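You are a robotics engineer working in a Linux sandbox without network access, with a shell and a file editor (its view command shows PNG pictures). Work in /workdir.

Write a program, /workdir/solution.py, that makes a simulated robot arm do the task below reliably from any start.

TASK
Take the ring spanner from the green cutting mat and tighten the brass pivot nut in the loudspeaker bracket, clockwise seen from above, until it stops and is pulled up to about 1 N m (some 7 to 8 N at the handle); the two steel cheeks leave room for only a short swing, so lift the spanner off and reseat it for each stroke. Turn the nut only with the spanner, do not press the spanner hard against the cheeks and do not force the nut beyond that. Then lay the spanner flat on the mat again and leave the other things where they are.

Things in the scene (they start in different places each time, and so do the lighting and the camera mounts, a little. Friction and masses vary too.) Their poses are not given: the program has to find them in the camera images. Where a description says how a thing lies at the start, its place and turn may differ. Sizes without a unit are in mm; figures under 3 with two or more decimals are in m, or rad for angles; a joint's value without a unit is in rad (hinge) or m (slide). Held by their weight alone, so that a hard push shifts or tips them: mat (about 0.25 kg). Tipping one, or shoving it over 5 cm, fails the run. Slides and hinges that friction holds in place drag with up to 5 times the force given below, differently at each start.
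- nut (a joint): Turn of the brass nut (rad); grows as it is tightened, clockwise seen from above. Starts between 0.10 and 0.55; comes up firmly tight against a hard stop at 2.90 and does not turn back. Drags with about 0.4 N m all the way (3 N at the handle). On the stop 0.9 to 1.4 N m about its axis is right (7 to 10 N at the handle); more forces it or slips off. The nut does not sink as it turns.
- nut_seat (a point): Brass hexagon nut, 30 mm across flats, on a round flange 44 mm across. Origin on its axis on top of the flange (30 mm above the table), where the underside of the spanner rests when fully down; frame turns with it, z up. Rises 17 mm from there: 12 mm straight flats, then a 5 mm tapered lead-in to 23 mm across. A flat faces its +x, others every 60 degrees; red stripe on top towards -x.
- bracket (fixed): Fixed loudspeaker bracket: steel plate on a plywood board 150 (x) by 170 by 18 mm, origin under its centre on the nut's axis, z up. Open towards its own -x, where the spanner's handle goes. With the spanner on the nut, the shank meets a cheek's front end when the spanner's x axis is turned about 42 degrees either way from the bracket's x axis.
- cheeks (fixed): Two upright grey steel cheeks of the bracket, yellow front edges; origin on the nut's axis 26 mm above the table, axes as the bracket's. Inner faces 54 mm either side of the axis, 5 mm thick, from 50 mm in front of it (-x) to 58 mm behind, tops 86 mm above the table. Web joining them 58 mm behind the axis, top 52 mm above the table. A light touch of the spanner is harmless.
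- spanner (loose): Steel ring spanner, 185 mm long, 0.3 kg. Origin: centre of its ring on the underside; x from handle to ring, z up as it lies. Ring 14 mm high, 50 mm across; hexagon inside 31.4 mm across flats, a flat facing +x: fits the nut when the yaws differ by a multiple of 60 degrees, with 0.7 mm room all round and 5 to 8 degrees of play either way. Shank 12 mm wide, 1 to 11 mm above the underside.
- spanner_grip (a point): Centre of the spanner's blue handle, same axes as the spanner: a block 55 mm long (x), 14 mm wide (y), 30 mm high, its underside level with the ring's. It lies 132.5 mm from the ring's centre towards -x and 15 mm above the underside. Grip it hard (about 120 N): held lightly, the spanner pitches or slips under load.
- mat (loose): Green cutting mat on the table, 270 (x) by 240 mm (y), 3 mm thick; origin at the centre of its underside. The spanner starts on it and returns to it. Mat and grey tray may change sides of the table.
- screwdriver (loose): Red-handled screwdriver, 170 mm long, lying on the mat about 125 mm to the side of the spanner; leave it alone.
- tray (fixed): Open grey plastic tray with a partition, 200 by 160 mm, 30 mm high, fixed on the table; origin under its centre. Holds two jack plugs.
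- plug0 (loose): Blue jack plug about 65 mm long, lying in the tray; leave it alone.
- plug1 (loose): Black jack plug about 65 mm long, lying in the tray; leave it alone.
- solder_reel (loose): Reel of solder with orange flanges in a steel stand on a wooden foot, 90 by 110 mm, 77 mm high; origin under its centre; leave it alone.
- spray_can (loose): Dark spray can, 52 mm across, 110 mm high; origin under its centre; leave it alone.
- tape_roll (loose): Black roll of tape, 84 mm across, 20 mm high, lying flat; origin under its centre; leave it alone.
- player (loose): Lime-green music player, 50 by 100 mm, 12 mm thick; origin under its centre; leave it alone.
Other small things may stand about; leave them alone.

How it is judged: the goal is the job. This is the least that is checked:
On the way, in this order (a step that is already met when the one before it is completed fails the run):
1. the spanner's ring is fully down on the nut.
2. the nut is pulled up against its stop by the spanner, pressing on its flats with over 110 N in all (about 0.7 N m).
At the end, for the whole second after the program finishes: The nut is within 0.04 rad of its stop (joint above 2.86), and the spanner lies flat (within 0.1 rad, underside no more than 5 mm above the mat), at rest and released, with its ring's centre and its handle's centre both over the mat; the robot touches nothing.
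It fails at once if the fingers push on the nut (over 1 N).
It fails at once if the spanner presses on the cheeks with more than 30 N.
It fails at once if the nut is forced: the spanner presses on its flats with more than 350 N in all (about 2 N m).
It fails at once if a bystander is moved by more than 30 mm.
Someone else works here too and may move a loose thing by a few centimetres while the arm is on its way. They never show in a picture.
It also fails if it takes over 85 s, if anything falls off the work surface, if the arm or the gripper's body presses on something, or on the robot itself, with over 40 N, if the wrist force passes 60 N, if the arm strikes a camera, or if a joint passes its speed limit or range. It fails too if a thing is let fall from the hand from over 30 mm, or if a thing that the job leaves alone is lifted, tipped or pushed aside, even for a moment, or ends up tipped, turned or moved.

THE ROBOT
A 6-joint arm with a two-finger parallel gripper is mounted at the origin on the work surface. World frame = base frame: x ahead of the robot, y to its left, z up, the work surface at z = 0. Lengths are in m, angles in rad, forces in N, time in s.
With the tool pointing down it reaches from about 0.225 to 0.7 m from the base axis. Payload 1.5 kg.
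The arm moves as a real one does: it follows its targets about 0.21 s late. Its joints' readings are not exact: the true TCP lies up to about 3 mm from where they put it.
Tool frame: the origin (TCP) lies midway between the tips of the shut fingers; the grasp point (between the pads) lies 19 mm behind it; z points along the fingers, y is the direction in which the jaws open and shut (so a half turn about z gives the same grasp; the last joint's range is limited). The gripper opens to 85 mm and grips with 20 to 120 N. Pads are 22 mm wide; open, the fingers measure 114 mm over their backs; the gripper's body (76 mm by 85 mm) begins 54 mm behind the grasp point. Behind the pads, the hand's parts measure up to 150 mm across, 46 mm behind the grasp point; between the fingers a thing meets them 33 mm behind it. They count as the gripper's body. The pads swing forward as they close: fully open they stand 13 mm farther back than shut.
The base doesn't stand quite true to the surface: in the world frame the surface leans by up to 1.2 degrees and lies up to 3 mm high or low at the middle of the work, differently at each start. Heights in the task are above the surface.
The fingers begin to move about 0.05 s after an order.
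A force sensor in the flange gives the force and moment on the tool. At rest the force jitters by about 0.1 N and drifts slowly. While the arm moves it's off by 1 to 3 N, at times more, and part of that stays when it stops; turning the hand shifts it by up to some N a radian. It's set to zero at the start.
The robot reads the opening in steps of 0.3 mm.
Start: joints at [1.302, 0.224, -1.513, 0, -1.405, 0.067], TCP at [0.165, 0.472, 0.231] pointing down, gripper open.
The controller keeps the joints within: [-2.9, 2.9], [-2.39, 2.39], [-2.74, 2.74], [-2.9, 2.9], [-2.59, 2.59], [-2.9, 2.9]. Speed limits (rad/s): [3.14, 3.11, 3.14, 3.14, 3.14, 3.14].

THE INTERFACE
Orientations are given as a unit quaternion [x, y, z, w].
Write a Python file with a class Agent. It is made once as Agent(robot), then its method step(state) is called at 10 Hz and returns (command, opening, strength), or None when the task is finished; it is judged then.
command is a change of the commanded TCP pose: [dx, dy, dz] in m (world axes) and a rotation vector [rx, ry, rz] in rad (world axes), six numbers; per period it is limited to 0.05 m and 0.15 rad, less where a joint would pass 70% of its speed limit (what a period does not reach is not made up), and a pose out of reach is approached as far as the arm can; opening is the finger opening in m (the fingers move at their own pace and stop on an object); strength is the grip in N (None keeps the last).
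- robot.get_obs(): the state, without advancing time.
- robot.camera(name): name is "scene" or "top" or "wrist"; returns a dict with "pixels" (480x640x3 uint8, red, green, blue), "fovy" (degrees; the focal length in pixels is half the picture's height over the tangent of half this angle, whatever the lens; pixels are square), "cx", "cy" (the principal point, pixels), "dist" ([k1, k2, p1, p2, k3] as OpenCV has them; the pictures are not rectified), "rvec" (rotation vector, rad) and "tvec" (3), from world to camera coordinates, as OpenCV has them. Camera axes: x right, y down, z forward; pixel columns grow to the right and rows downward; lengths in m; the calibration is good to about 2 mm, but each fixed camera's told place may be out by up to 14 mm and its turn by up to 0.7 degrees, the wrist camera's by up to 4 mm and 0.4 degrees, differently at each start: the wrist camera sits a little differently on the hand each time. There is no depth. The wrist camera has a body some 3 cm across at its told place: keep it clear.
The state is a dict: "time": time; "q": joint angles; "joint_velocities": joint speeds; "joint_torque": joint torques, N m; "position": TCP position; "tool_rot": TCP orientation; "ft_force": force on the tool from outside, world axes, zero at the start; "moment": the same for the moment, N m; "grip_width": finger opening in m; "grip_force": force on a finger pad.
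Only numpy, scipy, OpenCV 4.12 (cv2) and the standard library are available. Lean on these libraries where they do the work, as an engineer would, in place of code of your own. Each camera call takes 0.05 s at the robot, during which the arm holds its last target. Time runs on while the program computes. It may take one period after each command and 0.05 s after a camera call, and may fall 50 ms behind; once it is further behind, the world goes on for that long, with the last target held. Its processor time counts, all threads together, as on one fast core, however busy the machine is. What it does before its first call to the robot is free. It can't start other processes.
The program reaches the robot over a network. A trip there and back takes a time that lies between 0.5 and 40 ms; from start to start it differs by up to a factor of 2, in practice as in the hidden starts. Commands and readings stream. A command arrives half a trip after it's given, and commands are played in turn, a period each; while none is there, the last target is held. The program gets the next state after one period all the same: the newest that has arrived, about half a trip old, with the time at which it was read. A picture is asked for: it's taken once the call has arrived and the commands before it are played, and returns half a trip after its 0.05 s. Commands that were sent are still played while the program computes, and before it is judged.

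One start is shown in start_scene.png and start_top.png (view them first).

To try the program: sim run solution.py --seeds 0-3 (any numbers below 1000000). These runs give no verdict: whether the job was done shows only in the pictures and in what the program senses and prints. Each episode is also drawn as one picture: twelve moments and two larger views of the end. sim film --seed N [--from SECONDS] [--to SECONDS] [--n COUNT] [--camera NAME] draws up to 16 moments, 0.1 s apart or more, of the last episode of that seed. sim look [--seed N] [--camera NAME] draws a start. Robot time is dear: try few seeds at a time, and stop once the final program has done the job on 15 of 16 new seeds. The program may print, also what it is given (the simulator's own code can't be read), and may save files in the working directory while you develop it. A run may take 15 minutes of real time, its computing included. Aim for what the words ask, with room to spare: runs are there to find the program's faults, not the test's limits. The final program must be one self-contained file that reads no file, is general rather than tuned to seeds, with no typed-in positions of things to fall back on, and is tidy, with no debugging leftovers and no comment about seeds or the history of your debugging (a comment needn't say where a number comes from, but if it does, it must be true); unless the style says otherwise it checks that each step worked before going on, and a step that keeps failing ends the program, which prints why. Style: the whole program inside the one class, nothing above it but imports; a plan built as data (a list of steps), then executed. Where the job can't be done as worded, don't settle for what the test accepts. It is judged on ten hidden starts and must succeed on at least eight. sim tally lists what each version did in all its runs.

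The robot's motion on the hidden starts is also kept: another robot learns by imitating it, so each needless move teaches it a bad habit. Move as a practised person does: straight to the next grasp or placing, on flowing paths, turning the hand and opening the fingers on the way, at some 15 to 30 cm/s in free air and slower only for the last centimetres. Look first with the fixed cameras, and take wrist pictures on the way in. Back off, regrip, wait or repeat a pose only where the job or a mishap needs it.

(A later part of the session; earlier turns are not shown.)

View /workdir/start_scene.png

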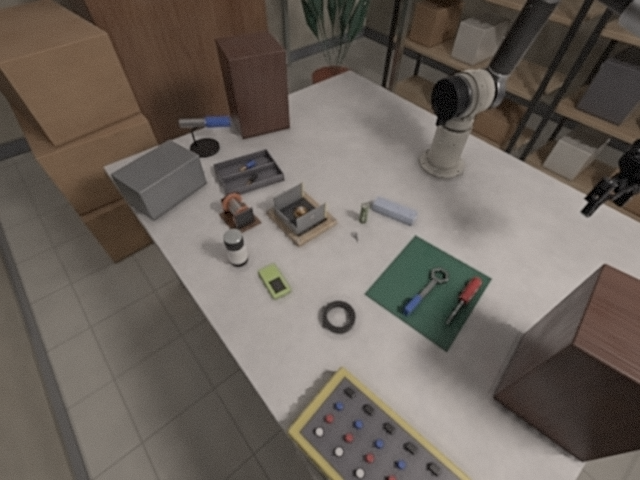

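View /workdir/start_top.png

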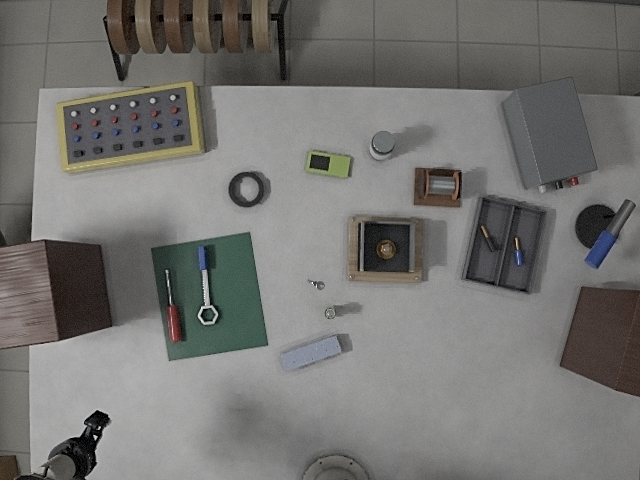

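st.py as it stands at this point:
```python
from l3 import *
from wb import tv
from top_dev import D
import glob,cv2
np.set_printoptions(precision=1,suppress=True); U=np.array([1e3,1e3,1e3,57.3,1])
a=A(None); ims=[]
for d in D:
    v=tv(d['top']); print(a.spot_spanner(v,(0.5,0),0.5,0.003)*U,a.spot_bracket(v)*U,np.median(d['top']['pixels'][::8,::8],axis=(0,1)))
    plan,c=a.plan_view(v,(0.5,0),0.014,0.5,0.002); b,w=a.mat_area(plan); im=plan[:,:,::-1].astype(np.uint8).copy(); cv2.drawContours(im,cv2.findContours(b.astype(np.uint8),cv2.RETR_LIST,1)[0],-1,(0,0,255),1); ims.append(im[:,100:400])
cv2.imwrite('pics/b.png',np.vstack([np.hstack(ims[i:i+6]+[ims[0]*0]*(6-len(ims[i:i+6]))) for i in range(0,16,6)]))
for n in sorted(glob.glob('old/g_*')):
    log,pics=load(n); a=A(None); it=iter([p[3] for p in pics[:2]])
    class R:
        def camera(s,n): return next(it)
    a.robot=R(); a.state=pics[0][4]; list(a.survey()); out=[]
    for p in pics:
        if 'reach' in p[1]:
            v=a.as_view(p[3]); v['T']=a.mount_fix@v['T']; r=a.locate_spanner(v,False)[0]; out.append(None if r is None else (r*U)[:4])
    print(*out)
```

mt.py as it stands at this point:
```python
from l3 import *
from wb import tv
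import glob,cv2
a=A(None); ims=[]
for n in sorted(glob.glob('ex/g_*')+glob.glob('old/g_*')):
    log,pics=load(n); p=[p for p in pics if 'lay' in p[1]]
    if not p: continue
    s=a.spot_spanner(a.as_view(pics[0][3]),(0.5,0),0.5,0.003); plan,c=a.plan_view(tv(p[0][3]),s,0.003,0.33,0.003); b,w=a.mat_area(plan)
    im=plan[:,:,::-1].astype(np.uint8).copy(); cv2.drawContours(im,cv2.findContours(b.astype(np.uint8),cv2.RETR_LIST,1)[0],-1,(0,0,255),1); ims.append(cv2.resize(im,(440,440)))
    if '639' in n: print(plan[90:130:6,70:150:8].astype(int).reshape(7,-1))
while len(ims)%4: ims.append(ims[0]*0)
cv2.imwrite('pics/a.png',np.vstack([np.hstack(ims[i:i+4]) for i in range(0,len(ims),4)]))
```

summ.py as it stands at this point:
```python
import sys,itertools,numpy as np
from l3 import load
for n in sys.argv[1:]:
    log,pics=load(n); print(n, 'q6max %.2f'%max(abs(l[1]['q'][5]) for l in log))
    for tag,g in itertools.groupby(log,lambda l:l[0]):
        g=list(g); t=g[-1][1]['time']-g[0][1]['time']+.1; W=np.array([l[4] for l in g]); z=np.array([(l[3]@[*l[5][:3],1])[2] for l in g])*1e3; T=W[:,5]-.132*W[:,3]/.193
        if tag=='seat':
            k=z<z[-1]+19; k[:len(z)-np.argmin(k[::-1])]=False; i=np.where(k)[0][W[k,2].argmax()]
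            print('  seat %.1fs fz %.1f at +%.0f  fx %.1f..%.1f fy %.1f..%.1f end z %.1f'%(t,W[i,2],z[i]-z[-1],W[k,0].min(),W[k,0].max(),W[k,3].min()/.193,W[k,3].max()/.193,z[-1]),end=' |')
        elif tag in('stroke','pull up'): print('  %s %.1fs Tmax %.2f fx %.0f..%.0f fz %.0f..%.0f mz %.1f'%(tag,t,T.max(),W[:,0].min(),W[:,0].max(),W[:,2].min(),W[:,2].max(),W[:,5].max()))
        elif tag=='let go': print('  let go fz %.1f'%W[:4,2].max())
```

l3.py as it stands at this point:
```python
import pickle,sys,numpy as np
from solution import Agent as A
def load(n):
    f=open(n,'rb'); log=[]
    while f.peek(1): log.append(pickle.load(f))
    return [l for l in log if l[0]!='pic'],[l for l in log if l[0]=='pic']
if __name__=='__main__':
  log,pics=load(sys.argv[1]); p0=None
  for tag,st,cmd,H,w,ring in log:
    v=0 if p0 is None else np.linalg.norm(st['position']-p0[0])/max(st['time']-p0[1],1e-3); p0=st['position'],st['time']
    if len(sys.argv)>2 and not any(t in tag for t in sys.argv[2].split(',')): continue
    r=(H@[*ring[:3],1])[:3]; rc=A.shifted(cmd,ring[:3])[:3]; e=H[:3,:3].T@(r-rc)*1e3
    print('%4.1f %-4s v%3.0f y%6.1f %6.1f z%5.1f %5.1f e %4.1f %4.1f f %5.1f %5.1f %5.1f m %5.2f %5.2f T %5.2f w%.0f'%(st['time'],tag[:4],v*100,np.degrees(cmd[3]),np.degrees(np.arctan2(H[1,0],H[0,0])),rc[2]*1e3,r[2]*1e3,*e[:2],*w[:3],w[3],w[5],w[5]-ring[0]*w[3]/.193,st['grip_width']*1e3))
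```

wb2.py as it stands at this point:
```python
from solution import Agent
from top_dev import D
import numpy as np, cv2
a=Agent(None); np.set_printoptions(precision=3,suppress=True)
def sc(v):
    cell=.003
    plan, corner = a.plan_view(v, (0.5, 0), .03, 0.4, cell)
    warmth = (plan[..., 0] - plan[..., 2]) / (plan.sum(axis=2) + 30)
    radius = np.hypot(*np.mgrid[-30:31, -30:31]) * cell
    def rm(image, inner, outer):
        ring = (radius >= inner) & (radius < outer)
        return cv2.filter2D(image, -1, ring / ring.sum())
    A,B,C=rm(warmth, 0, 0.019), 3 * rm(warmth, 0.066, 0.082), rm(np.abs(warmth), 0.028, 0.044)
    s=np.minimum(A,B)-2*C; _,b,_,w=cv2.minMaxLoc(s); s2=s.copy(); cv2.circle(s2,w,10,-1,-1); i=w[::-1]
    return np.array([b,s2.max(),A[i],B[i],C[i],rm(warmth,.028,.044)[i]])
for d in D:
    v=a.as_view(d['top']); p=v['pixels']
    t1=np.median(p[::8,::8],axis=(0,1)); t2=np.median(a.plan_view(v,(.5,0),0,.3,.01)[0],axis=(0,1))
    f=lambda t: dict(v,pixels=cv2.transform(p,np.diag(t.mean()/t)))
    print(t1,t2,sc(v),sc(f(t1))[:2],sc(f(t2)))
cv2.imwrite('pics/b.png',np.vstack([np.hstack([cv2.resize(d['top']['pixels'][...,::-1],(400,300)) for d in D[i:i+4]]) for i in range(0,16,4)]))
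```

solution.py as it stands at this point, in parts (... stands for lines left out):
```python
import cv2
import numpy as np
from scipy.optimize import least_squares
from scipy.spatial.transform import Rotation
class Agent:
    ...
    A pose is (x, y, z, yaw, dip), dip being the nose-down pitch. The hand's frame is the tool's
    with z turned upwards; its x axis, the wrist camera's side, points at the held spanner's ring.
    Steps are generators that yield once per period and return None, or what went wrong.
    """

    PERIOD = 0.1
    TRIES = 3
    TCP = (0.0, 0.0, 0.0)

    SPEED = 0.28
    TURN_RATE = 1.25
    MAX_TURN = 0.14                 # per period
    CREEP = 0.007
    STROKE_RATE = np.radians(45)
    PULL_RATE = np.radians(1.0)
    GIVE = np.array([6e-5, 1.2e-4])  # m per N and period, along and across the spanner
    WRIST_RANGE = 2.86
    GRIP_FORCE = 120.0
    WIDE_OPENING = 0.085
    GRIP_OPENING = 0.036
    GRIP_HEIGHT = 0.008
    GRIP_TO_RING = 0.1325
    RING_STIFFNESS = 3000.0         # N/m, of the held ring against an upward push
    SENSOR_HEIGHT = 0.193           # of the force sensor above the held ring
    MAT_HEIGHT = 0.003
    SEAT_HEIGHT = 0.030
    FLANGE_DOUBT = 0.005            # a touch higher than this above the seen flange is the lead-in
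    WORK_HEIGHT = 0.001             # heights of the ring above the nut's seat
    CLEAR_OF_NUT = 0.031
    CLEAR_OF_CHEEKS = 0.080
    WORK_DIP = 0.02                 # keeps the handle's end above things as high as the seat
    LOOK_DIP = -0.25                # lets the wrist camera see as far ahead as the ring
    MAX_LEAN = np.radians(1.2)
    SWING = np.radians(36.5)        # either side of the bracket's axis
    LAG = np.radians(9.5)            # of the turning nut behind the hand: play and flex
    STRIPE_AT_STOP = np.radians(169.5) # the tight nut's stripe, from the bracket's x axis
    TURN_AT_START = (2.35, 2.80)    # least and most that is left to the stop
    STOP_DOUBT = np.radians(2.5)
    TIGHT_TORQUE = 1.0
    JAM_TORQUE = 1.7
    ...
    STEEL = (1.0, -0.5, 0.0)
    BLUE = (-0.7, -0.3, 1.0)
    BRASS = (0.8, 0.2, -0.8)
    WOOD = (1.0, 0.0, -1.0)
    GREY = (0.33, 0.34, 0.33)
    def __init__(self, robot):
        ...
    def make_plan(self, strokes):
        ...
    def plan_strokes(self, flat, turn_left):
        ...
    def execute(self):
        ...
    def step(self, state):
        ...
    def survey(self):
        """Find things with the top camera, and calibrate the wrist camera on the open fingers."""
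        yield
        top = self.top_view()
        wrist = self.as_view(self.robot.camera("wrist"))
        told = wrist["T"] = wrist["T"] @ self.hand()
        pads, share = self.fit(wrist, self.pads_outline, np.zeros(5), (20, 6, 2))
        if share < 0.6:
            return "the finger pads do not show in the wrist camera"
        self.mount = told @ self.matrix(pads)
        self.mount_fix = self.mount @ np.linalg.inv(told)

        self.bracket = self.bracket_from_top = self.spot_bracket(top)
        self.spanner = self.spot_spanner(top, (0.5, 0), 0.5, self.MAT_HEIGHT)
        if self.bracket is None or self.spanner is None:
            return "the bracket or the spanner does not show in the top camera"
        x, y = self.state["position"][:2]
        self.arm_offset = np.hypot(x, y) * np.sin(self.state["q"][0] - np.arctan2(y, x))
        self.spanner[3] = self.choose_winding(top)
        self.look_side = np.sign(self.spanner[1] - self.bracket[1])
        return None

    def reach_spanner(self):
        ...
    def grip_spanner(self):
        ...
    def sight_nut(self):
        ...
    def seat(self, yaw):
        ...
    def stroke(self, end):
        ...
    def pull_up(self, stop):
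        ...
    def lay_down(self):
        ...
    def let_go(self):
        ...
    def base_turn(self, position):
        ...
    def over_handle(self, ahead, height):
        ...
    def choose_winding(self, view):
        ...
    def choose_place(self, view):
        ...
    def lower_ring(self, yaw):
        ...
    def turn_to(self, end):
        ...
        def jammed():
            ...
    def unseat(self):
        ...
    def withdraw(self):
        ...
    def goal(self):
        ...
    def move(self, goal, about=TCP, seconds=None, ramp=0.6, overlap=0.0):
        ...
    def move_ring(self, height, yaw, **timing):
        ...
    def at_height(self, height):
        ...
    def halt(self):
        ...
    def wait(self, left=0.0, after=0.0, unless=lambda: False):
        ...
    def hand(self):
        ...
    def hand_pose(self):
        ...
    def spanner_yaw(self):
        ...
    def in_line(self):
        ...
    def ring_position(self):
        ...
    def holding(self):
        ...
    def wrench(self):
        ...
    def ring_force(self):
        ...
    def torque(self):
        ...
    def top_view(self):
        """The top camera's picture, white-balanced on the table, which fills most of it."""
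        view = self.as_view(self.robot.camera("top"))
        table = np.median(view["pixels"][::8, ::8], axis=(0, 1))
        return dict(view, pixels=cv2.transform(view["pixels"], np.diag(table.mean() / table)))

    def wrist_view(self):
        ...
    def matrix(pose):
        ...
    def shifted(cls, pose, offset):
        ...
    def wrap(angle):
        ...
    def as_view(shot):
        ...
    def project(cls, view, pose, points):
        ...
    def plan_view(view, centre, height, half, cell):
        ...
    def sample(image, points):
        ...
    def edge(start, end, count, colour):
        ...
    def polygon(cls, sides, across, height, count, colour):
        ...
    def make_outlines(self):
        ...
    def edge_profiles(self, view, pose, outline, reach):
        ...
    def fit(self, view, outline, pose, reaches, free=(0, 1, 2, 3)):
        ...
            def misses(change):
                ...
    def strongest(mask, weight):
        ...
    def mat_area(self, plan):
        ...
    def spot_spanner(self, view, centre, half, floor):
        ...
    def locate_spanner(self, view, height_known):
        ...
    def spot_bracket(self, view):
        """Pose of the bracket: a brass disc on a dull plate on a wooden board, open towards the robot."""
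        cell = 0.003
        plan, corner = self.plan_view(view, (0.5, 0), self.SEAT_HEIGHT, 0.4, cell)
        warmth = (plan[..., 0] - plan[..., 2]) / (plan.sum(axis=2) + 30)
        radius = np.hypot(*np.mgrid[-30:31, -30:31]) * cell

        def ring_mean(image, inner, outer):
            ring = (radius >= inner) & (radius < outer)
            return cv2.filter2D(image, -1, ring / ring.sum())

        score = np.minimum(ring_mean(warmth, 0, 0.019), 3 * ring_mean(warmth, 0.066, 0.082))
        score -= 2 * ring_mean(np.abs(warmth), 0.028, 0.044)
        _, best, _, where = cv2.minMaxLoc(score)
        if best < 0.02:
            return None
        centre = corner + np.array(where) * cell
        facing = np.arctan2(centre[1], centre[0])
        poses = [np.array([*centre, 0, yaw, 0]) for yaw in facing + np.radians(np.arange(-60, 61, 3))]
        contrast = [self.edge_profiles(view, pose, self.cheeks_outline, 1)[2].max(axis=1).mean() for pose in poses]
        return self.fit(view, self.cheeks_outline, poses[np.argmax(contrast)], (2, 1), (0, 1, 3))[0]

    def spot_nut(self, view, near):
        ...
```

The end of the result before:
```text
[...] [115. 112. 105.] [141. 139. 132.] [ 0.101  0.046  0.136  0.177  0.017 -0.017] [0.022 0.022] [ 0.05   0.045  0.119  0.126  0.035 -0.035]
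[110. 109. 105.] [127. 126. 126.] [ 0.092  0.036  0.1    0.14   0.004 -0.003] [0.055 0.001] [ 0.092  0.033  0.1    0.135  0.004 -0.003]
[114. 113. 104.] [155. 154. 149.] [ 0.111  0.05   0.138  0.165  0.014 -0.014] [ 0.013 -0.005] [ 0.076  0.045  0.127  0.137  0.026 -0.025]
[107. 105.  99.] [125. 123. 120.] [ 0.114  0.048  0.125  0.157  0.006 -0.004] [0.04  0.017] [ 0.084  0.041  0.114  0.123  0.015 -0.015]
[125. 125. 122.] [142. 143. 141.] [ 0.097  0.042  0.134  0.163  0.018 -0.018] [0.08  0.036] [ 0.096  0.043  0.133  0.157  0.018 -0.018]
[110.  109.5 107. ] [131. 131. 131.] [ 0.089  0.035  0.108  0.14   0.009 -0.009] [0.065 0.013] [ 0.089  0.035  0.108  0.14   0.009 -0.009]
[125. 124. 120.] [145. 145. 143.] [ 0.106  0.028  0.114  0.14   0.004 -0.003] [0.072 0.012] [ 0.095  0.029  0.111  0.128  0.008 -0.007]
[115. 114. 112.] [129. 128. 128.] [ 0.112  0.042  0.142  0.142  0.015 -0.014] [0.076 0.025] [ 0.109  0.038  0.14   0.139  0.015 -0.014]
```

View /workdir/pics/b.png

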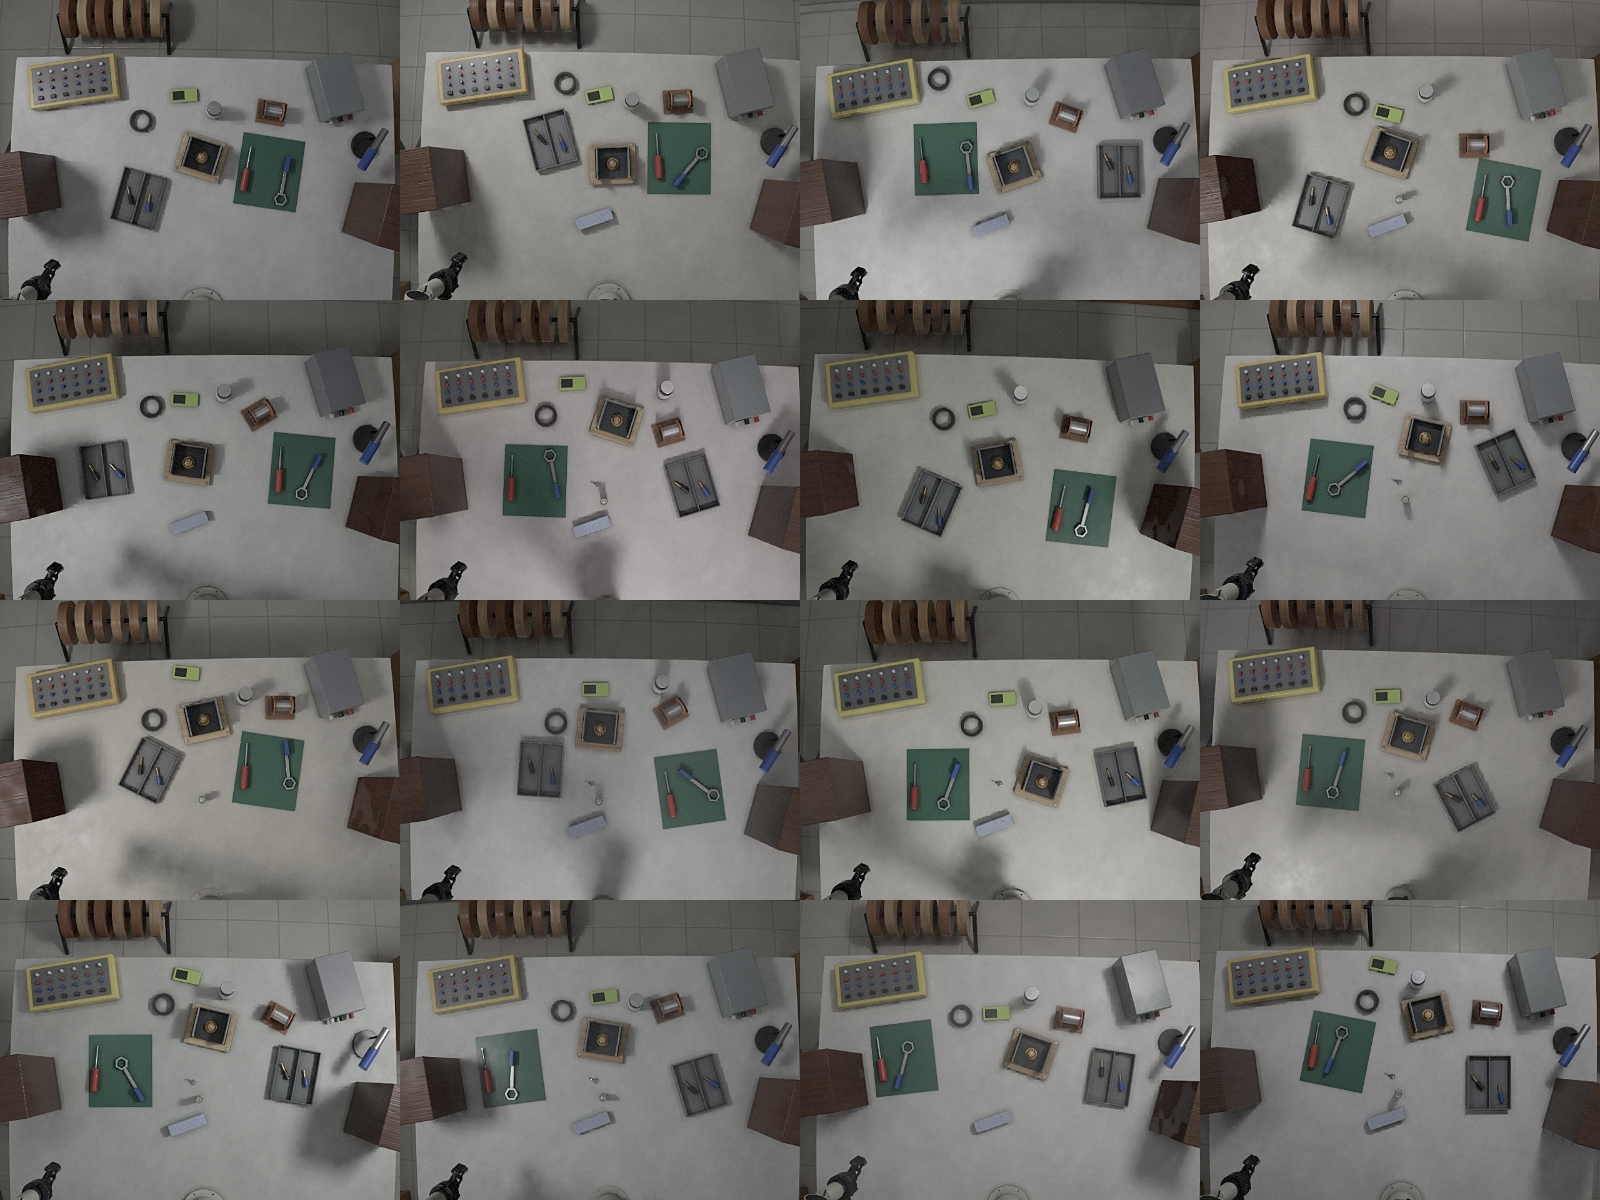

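```bash
cd /workdir && python3 - <<'E'
s=open('solution.py').read()
s=s.replace('''white-balanced on the table, which fills most of it."""''','''white-balanced on the middle of the table."""''')
s=s.replace('''np.median(view["pixels"][::8, ::8], axis=(0, 1))''','''np.median(self.plan_view(view, self.WORK_CENTRE, 0, 0.3, 0.01)[0], axis=(0, 1))''')
s=s.replace("ring_mean(np.abs(warmth), 0.028, 0.044)","ring_mean(np.maximum(warmth, 0), 0.028, 0.044)")
s=s.replace("(0.5, 0), 0.5, self.MAT_HEIGHT","self.WORK_CENTRE, 0.5, self.MAT_HEIGHT").replace("view, (0.5, 0), self.SEAT","view, self.WORK_CENTRE, self.SEAT")
s=s.replace("    TCP = (0.0, 0.0, 0.0)\n","    TCP = (0.0, 0.0, 0.0)\n    WORK_CENTRE = (0.5, 0.0)        # middle of the area that the top picture is searched over\n")
s=s.replace("if best < 0.02:","if best < 0.04:")
open('solution.py','w').write(s)
E
sed -i 's/rm(np.abs(warmth)/rm(np.maximum(warmth,0)/' wb2.py; python3 wb2.py; python3 st.py; python3 mt.py >/dev/null
```

View /workdir/pics/a.png

```text
[110. 108. 106.] [132.  131.5 131. ] [ 0.139  0.052  0.14   0.149  0.    -0.029] [0.119 0.046] [ 0.139  0.052  0.139  0.149  0.    -0.029]
[120. 118. 114.] [135. 135. 130.] [ 0.136  0.04   0.136  0.163  0.    -0.016] [0.121 0.046] [ 0.127  0.048  0.127  0.131  0.    -0.027]
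[121. 120. 114.] [143. 143. 142.] [ 0.137  0.05   0.137  0.161  0.    -0.024] [0.112 0.036] [ 0.137  0.053  0.137  0.16   0.    -0.024]
[121. 118. 114.] [145. 144. 139.] [ 0.134  0.054  0.135  0.157  0.    -0.013] [0.106 0.051] [ 0.122  0.061  0.123  0.122  0.    -0.026]
[110. 109. 104.] [136. 137. 135.] [ 0.142  0.054  0.142  0.167  0.    -0.019] [0.126 0.043] [ 0.14   0.053  0.141  0.162  0.    -0.019]
[111.5 108.  104. ] [145. 142. 141.] [ 0.14   0.049  0.141  0.171  0.    -0.012] [0.11  0.033] [ 0.132  0.049  0.133  0.147  0.    -0.022]
[103. 103.  95.] [134. 135. 129.] [ 0.14   0.065  0.141  0.153  0.    -0.017] [0.087 0.045] [ 0.121  0.055  0.132  0.121  0.    -0.024]
[124. 122. 118.] [140. 138. 136.] [ 0.135  0.041  0.136  0.181  0.    -0.022] [0.122 0.037] [ 0.127  0.039  0.128  0.156  0.    -0.032]
[115. 112. 105.] [141. 139. 132.] [ 0.135  0.046  0.136  0.182  0.001 -0.017] [0.103 0.04 ] [ 0.119  0.052  0.119  0.126  0.    -0.035]
[110. 109. 105.] [127. 126. 126.] [ 0.099  0.037  0.1    0.14   0.001 -0.003] [0.087 0.016] [ 0.099  0.035  0.1    0.135  0.001 -0.003]
[114. 113. 104.] [155. 154. 149.] [ 0.138  0.05   0.138  0.165  0.    -0.014] [0.091 0.02 ] [ 0.127  0.048  0.127  0.132  0.    -0.026]
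[107. 105.  99.] [125. 123. 120.] [ 0.124  0.049  0.125  0.157  0.001 -0.004] [0.094 0.039] [ 0.113  0.047  0.114  0.123  0.    -0.015]
[125. 125. 122.] [142. 143. 141.] [ 0.133  0.042  0.134  0.163  0.    -0.018] [0.127 0.043] [ 0.132  0.044  0.133  0.157  0.    -0.018]
[110.  109.5 107. ] [131. 131. 131.] [ 0.108  0.037  0.108  0.142  0.    -0.009] [0.101 0.028] [ 0.108  0.037  0.108  0.142  0.    -0.009]
[125. 124. 120.] [145. 145. 143.] [ 0.113  0.028  0.114  0.14   0.001 -0.003] [0.103 0.025] [ 0.11   0.029  0.111  0.128  0.    -0.007]
[115. 114. 112.] [129. 128. 128.] [ 0.141  0.046  0.142  0.142  0.001 -0.014] [0.122 0.037] [ 0.137  0.044  0.14   0.139  0.001 -0.014]
[ 426.5 -277.2    3.   168.     0. ] [579.6  12.5   0.  -16.6   0. ] [110. 108. 106.]
[ 572.5 -345.     3.   -40.     0. ] [523.  -13.    0.    3.1   0. ] [120. 118. 114.]
[600.9 167.9   3.    6.    0. ] [523.1  -7.3   0.   18.    0. ] [121. 120. 114.]
[ 479.1 -378.7    3.    -1.     0. ] [591.5  51.8   0.  -19.9   0. ] [121. 118. 114.]
[ 413.  -349.4    3.   154.     0. ] [537.9  61.5   0.   -9.3   0. ] [110. 109. 104.]
[572.6 225.1   3.   12.    0. ] [703.  -22.    0.  -17.5   0. ] [111.5 108.  104. ]
[ 298.3 -304.5    3.   168.     0. ] [544.1  13.6   0.   11.2   0. ] [103. 103.  95.]
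[441.  275.6   3.  132.    0. ] [637.  -51.9   0.  -10.6   0. ] [124. 122. 118.]
[ 476.1 -303.9    3.  -175.     0. ] [723.7  12.1   0.   10.9   0. ] [115. 112. 105.]
[ 435.9 -414.4    3.  -125.     0. ] [673.1  11.6   0.   -4.7   0. ] [110. 109. 105.]
[381.8 248.1   3.  160.    0. ] [ 463.3 -114.2    0.   -18.8    0. ] [114. 113. 104.]
[406.  265.9   3.  164.    0. ] [618.8 -10.8   0.  -14.4   0. ] [107. 105.  99.]
[545.4 318.4   3.   32.    0. ] [679.3 -11.8   0.  -13.4   0. ] [125. 125. 122.]
[442.6 373.1   3.  176.    0. ] [640.1  26.6   0.   -9.8   0. ] [110.  109.5 107. ]
[585.8 395.1   3.  -12.    0. ] [570.3 -69.3   0.  -18.2   0. ] [125. 124. 120.]
[629.6 243.1   3.  -19.    0. ] [700.2 -71.3   0.   14.6   0. ] [115. 114. 112.]
[401.8 248.9   1.9 160.2] [400.8 247.6  -3.5 160.1] [400.  247.6  -4.  160. ]
[ 298.4 -297.4    4.4  167.2] [ 298.  -297.2    3.7  167.2] [ 298.  -297.4    2.6  167.2]
[587.9 376.8   6.6 -15.8] [587.8 381.5   4.4 -13.5] [587.6 383.2   3.6 -13. ]
[407.6 255.3   5.4 164.7] [407.  256.1   6.5 164.5] [406.7 256.5   5.4 164.4]
[429.3 356.1   4.8 178.4] [428.6 356.1   6.6 178.2] [428.4 355.8   4.3 178.2]
[542.3 304.   -0.7  31.4] [541.7 304.1  -0.7  31.5] [541.6 304.4  -1.1  31.5]
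[635.  229.4  -0.8 -19.8] [634.8 229.6  -0.3 -19.6] [634.6 229.9  -1.1 -19.5]
[ 461.8 -310.     5.8 -176.2] [ 461.4 -309.2    6.1 -176.5] [ 461.6 -309.3    2.5 -176.5]
```

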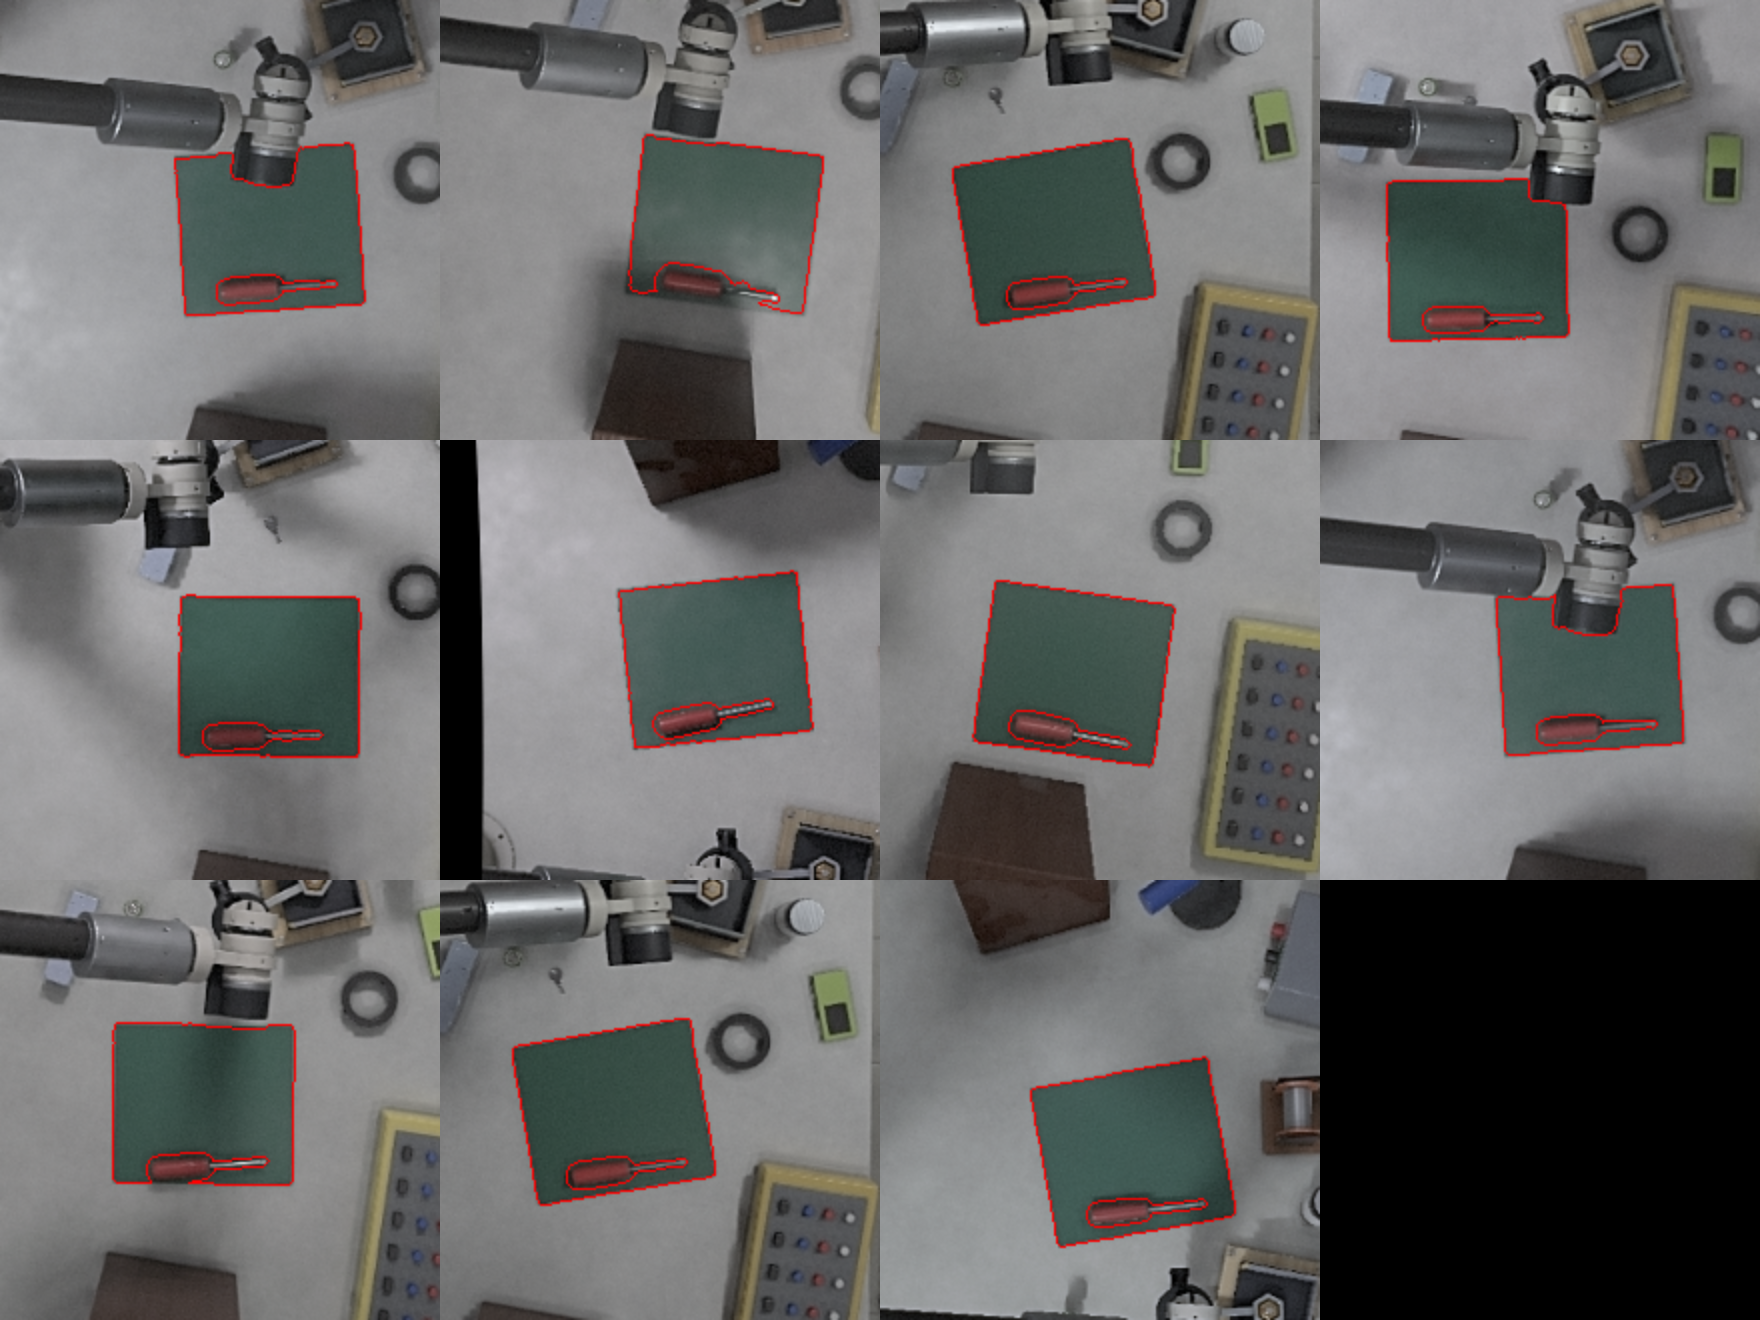

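```bash
cd /workdir && cat solution.py dev_tail.py > dev.py; mv ex/g_* old/; sim run dev.py --seeds 0,1,13; python3 summ.py ex/g_*
```

```text
seed 0: ran (38.08 s)
  peaks (forces smoothed over 0.04 s; joint_speed as a share of its limit): {'wrist_N': 24.6, 'joint_speed': 0.44}
  printed:
    ex/g_591_51.pkl
    3.6 spanner [ 479.1 -378.7    3.    -1.     0. ] -> [ 471.1 -379.1   -0.8    1.6    0. ] True z 0.179
    4.2 spanner [ 471.1 -379.1   -0.8    1.6    0. ] -> [ 470.9 -378.7   -0.8    1.5    0. ] True z 0.145
    4.6 spanner [ 470.9 -378.7   -0.8    1.5    0. ] -> [ 471.2 -378.7   -0.8    1.5    0. ] True z 0.093
    8.3 strokes [ 13.8 -36.5  33.  -36.5  33.  -20. ] bracket yaw -19.2 top -19.9 seat [579.7  47.5  35.3] ring [132.2  -0.8  -9.3  -0.7   0. ]
    Nut dragged with 0.89 N m and was pulled up to 1.01 N m, +0.2 degrees from where its stop was expected.
    36.7 spanner [ 465.3 -425.1   -0.8  -31.6    0. ] -> [ 462.  -422.9   -0.8  -32.2    0. ] False z 0.092
    Done: the nut is tight and the spanner is back on the mat.
seed 1: ran (31.96 s)
  peaks (forces smoothed over 0.04 s; joint_speed as a share of its limit): {'wrist_N': 21.46, 'joint_speed': 0.44}
  printed:
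    ex/g_523_-7.pkl
    2.2 spanner [601.  167.9   3.    6.    0. ] -> [609.9 145.3   2.3   6.4   0. ] False z 0.182
    2.6 spanner [609.9 145.3   2.3   6.4   0. ] -> [609.4 145.1   2.4   6.1   0. ] True z 0.154
    3.1 spanner [609.4 145.1   2.4   6.1   0. ] -> [609.5 145.3   2.4   6.    0. ] True z 0.098
    5.8 strokes [ 11.2 -36.5  33.  -36.5  33.  -20. ] bracket yaw 18.1 top 18.0 seat [532.6 -30.4  29.6] ring [131.6  -1.4  -9.2  -1.1   0. ]
    Nut dragged with 0.86 N m and was pulled up to 1.01 N m, -0.9 degrees from where its stop was expected.
    30.6 spanner [622.  179.2   2.4   7.3   0. ] -> [618.5 179.5   2.4   6.6   0. ] False z 0.095
    Done: the nut is tight and the spanner is back on the mat.
seed 13: ran (35.18 s)
  peaks (forces smoothed over 0.04 s; joint_speed as a share of its limit): {'wrist_N': 17.26, 'joint_speed': 0.51}
  printed:
    ex/g_640_26.pkl
    2.0 spanner [442.5 373.1   3.  176.    0. ] -> [429.1 356.6   6.4 178.3   0. ] True z 0.182
    2.4 spanner [429.1 356.6   6.4 178.3   0. ] -> [428.6 356.1   6.4 178.2   0. ] True z 0.158
    2.9 spanner [428.6 356.1   6.4 178.2   0. ] -> [428.5 356.    6.4 178.2   0. ] True z 0.101
    7.6 strokes [ 11.1 -36.5  33.  -36.5  33.  -20. ] bracket yaw -9.2 top -9.7 seat [625.6  14.5  30.6] ring [132.7  -0.1  -9.3   0.    0. ]
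    Nut dragged with 0.71 N m and was pulled up to 1.03 N m, -0.8 degrees from where its stop was expected.
    33.8 spanner [594.  311.    6.4 -21.4   0. ] -> [590.6 311.9   6.4 -21.9   0. ] False z 0.103
    Done: the nut is tight and the spanner is back on the mat.
seed 0 drawn, picture: /workdir/pics/film_48_0.png
seed 1 drawn, picture: /workdir/pics/film_48_1.png
seed 13 drawn, picture: /workdir/pics/film_48_13.png
3 run
ex/g_523_-7.pkl q6max 1.11
  seat 3.5s fz 2.1 at +0  fx -0.9..0.6 fy -0.0..0.9 end z 30.8 |  stroke 2.8s Tmax 0.87 fx -10..2 fz -4..6 mz 0.7
  seat 3.1s fz 0.9 at +0  fx -0.9..0.3 fy -0.1..0.1 end z 34.9 |  stroke 3.1s Tmax 0.90 fx -10..2 fz -5..5 mz 0.8
  seat 3.1s fz 1.2 at +10  fx -0.7..0.6 fy -0.0..-0.0 end z 34.9 |  pull up 4.3s Tmax 1.01 fx -7..0 fz -4..4 mz 0.5
  let go fz 6.1
ex/g_591_51.pkl q6max 1.30
  seat 4.3s fz 2.4 at +0  fx 0.1..4.4 fy -0.2..0.1 end z 31.1 |  stroke 2.8s Tmax 0.91 fx 1..18 fz -4..6 mz 1.4
  seat 3.4s fz 2.3 at +9  fx -0.7..3.3 fy -0.2..0.1 end z 34.5 |  stroke 3.1s Tmax 0.93 fx -5..11 fz -1..7 mz 1.4
  seat 3.1s fz 2.1 at +8  fx 0.2..2.2 fy -0.1..0.1 end z 35.4 |  pull up 5.8s Tmax 1.01 fx -2..11 fz -1..6 mz 1.4
  let go fz 4.6
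ex/g_640_26.pkl q6max 2.50
  seat 3.8s fz 2.8 at +0  fx -6.2..0.3 fy -0.0..1.8 end z 29.1 |  stroke 2.8s Tmax 0.79 fx -15..-1 fz -2..7 mz 1.3
  seat 3.2s fz 4.0 at +7  fx -4.1..0.8 fy 0.0..4.0 end z 33.0 |  stroke 3.1s Tmax 0.78 fx -17..-1 fz -2..7 mz 1.5
  seat 3.2s fz 4.0 at +7  fx -4.0..0.9 fy -0.1..3.6 end z 33.0 |  pull up 4.7s Tmax 1.03 fx -14..-1 fz 1..8 mz 1.4
  let go fz 3.8
```

```bash
cd /workdir && cat solution.py dev_tail.py > inj.py; cat >> inj.py <<'E'
_B2=Agent
class Agent(_B2):
    n=0
    def locate_spanner(s,v,k):
        # pretend the spanner lay elsewhere until a given look
        s.n+=1; late=s.bracket_from_top[0]>0.6
        r,w=super().locate_spanner(v,k)
        if r is not None and s.n<=(3 if late else 2):
            g=s.shifted(r,(-s.GRIP_TO_RING+0.015,0.026,0)); g[3]+=0.12; r=s.shifted(g,(s.GRIP_TO_RING,0,0))
        return r,w
    def sight_nut(s):
        yield from s.wait(after=0.3)
        print('held',s.holding(),s.ring*[1e3,1e3,1e3,57.3,1]); s.plan=s.plan[:4]
E
sim run inj.py --seeds 1,13
```

View /workdir/pics/film_48_0.png

```text
seed 1: ran (7.34 s)
  peaks (forces smoothed over 0.04 s; joint_speed as a share of its limit): {'wrist_N': 22.58, 'joint_speed': 0.18}
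  printed:
    ex/g_523_-7.pkl
    2.2 spanner [601.  167.9   3.    6.    0. ] -> [609.9 145.3   2.3   6.4   0. ] False z 0.182
    2.6 spanner [619.2 188.5   2.3  13.3   0. ] -> [609.4 145.1   2.4   6.1   0. ] True z 0.155
    3.1 spanner [618.9 188.2   2.4  13.    0. ] -> [609.5 145.3   2.4   6.2   0. ] True z 0.096
    3.5 spanner [609.5 145.3   2.4   6.2   0. ] -> [609.7 145.4   2.4   6.2   0. ] True z 0.064
    held True [131.2  -0.8  -9.3  -0.5   0. ]
    Done: the nut is tight and the spanner is back on the mat.
seed 13: stopped at 3.67 s: the force at the wrist passed 60 N (3.67 s)
  peaks (forces smoothed over 0.04 s; joint_speed as a share of its limit): {'wrist_N': 61.67, 'joint_speed': 0.51}
  printed:
    ex/g_640_26.pkl
    2.0 spanner [442.5 373.1   3.  176.    0. ] -> [429.1 356.6   6.4 178.3   0. ] True z 0.182
    2.4 spanner [413.8 315.1   6.4 185.2   0. ] -> [428.6 356.1   6.4 178.2   0. ] True z 0.157
    2.9 spanner [413.2 314.7   6.4 185.1   0. ] -> [428.2 356.2   6.4 178.1   0. ] True z 0.105
seed 1 drawn, picture: /workdir/pics/film_50_1.png
seed 13 drawn, picture: /workdir/pics/film_50_13.png
2 run
```

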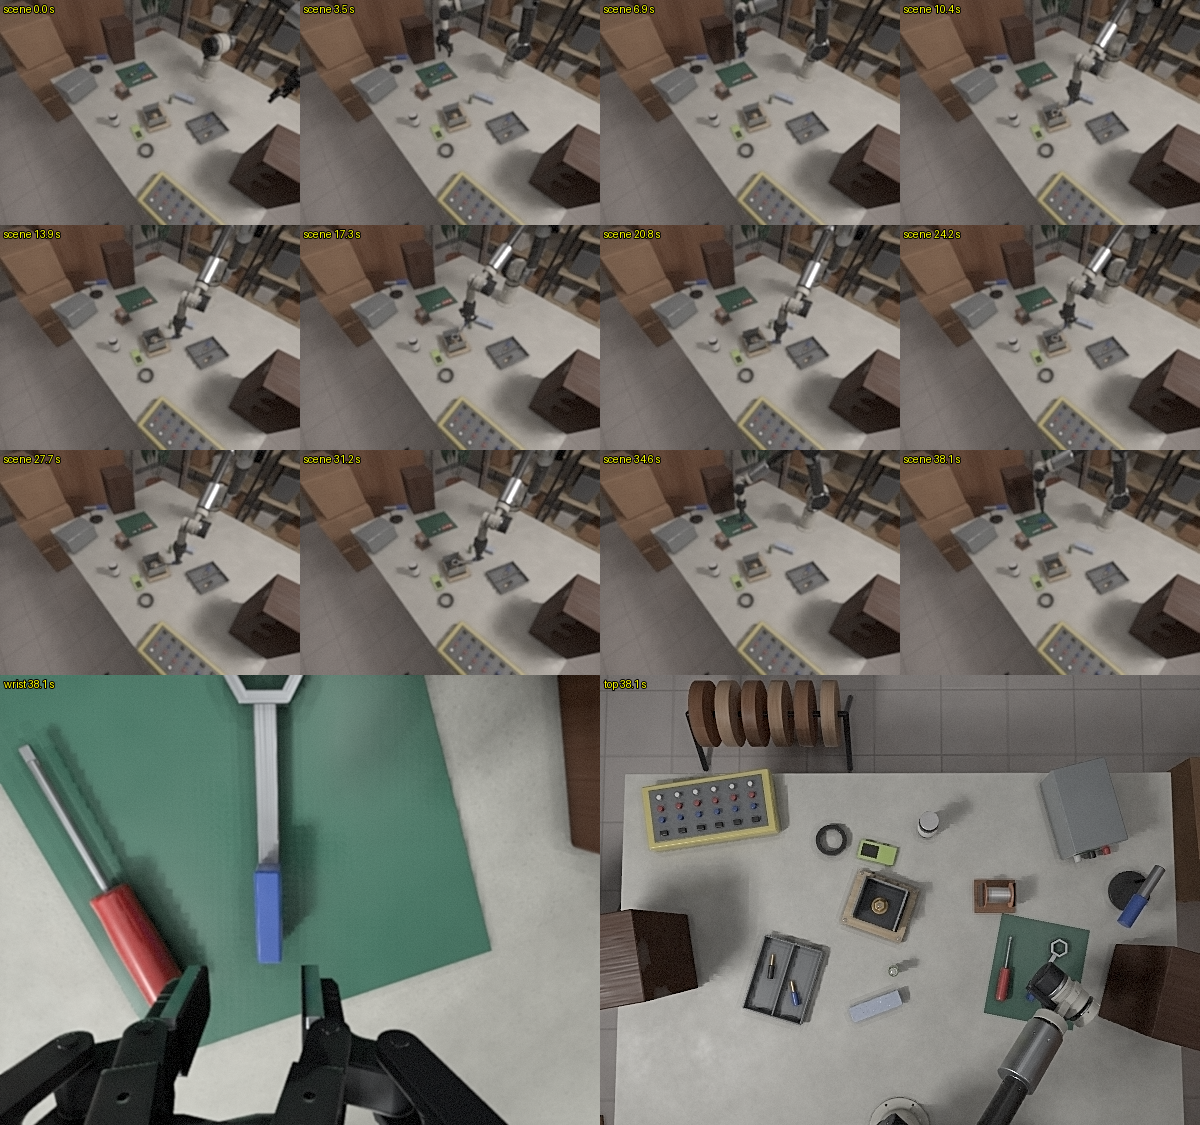

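```bash
cd /workdir && cat > mv.py <<'E'
from l3 import *
import glob,cv2
ims=[];seen=set()
for n in sorted(glob.glob('ex/g_*')+glob.glob('old/*.pkl')):
    try: log,pics=load(n)
    except Exception as e: continue
    t=[p[3]['pixels'] for p in pics if p[2]=='top']
    if len(t)<2: continue
    a,b=[cv2.cvtColor(x,cv2.COLOR_RGB2GRAY) for x in (t[0],t[-1])]
    ims.append(np.dstack([a,a,b])[80:400,60:600]); print(n)
while len(ims)%3: ims.append(ims[0]*0)
cv2.imwrite('pics/a.png',np.vstack([np.hstack(ims[i:i+3]) for i in range(0,len(ims),3)]))
E
python3 mv.py; python3 l3.py ex/g_640_26.pkl reach | tail -22
```

View /workdir/pics/a.png

```text
ex/g_591_51.pkl
old/g_463_-114.pkl
old/g_544_13.pkl
old/g_570_-69.pkl
old/g_618_-10.pkl
old/g_639_26.pkl
old/g_679_-11.pkl
old/g_700_-71.pkl
old/g_702_-22.pkl
old/g_720_11.pkl
 1.3 reac v 25 y 140.4  118.6 z192.5 205.5 e 66.9 10.9 f  -1.3   0.2  -1.1 m -0.00  0.01 T  0.01 w85
 1.4 reac v 25 y 147.2  125.4 z188.7 202.0 e 73.8  3.5 f  -0.7   0.1  -0.8 m  0.00 -0.01 T -0.01 w85
 1.5 reac v 25 y 154.0  132.2 z185.0 198.5 e 79.8 -5.1 f  -2.2   0.5   0.8 m  0.01 -0.01 T -0.01 w85
 1.6 reac v 26 y 160.8  139.0 z181.3 194.9 e 84.6 -15.1 f  -1.5  -0.7  -0.1 m  0.00 -0.01 T -0.01 w85
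 1.7 reac v 26 y 167.4  145.8 z177.7 191.2 e 87.2 -24.9 f  -3.0   0.8   1.3 m  0.01 -0.03 T -0.04 w85
 1.8 reac v 25 y 172.6  152.6 z174.9 187.6 e 82.3 -32.0 f  -1.5   1.8   0.6 m  0.01 -0.04 T -0.05 w85
 2.0 reac v 23 y 175.8  162.7 z171.2 181.4 e 50.9 -32.2 f  -4.3   2.9  -0.4 m -0.01 -0.05 T -0.04 w85
 2.1 reac v 16 y 177.9  167.1 z161.1 178.7 e 37.1 -36.5 f  -3.5   1.9   0.6 m  0.02 -0.04 T -0.05 w82
 2.2 reac v 15 y 180.6  171.2 z144.7 176.2 e 21.6 -45.6 f  -3.1   1.8   0.2 m -0.01 -0.06 T -0.06 w68
 2.3 reac v 12 y 183.3  174.5 z128.3 171.2 e 10.6 -52.0 f  -3.4   2.4   0.5 m -0.00 -0.06 T -0.06 w54
 2.4 reac v 12 y 184.9  178.6 z116.5 156.8 e  0.9 -42.7 f  -2.9   2.3   0.5 m  0.01 -0.06 T -0.06 w36
 2.5 reac v 15 y 185.2 -179.3 z105.5 144.0 e  2.4 -31.9 f  -3.0   1.4   0.9 m -0.01 -0.06 T -0.06 w36
 2.6 reac v 15 y 185.1 -177.3 z 91.4 131.4 e  6.3 -18.7 f  -2.9   2.5   0.7 m  0.01 -0.05 T -0.06 w36
 2.7 reac v 13 y 185.1 -176.0 z 77.3 120.3 e 10.1 -9.2 f  -3.4   2.2   0.4 m  0.02 -0.06 T -0.08 w36
 2.9 reac v 10 y 185.1 -175.1 z 67.4 104.3 e  7.4 -3.4 f   0.0   0.0   0.0 m  0.00  0.00 T  0.00 w36
 3.0 reac v 11 y 185.0 -174.9 z 60.6  93.6 e  5.8 -1.8 f   1.0  -0.3   0.8 m  0.01  0.03 T  0.02 w36
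 3.1 reac v 12 y 185.0 -174.9 z 51.7  81.9 e  3.2 -0.9 f   0.5  -0.2   0.7 m -0.01  0.03 T  0.04 w36
 3.2 reac v 11 y 185.0 -174.9 z 40.4  71.5 e  1.1 -0.4 f   0.0   0.3   0.8 m  0.01  0.01 T -0.00 w36
 3.3 reac v  9 y 185.0 -175.0 z 29.1  62.8 e  0.1 -0.1 f  -0.1   0.2   0.2 m -0.00  0.02 T  0.02 w36
 3.4 reac v  9 y 185.0 -175.0 z 20.2  53.7 e -0.5 -0.1 f  -0.4  -0.2   0.1 m  0.00  0.02 T  0.02 w36
 3.5 reac v 10 y 185.0 -175.0 z 15.4  43.2 e -0.5 -0.1 f   0.5  -0.6   1.1 m -0.00 -0.00 T -0.00 w36
 3.6 reac v  9 y 185.0 -174.9 z 24.7  33.9 e -0.3 -0.1 f  10.9   3.5  50.2 m -0.48  0.25 T  0.58 w36
```

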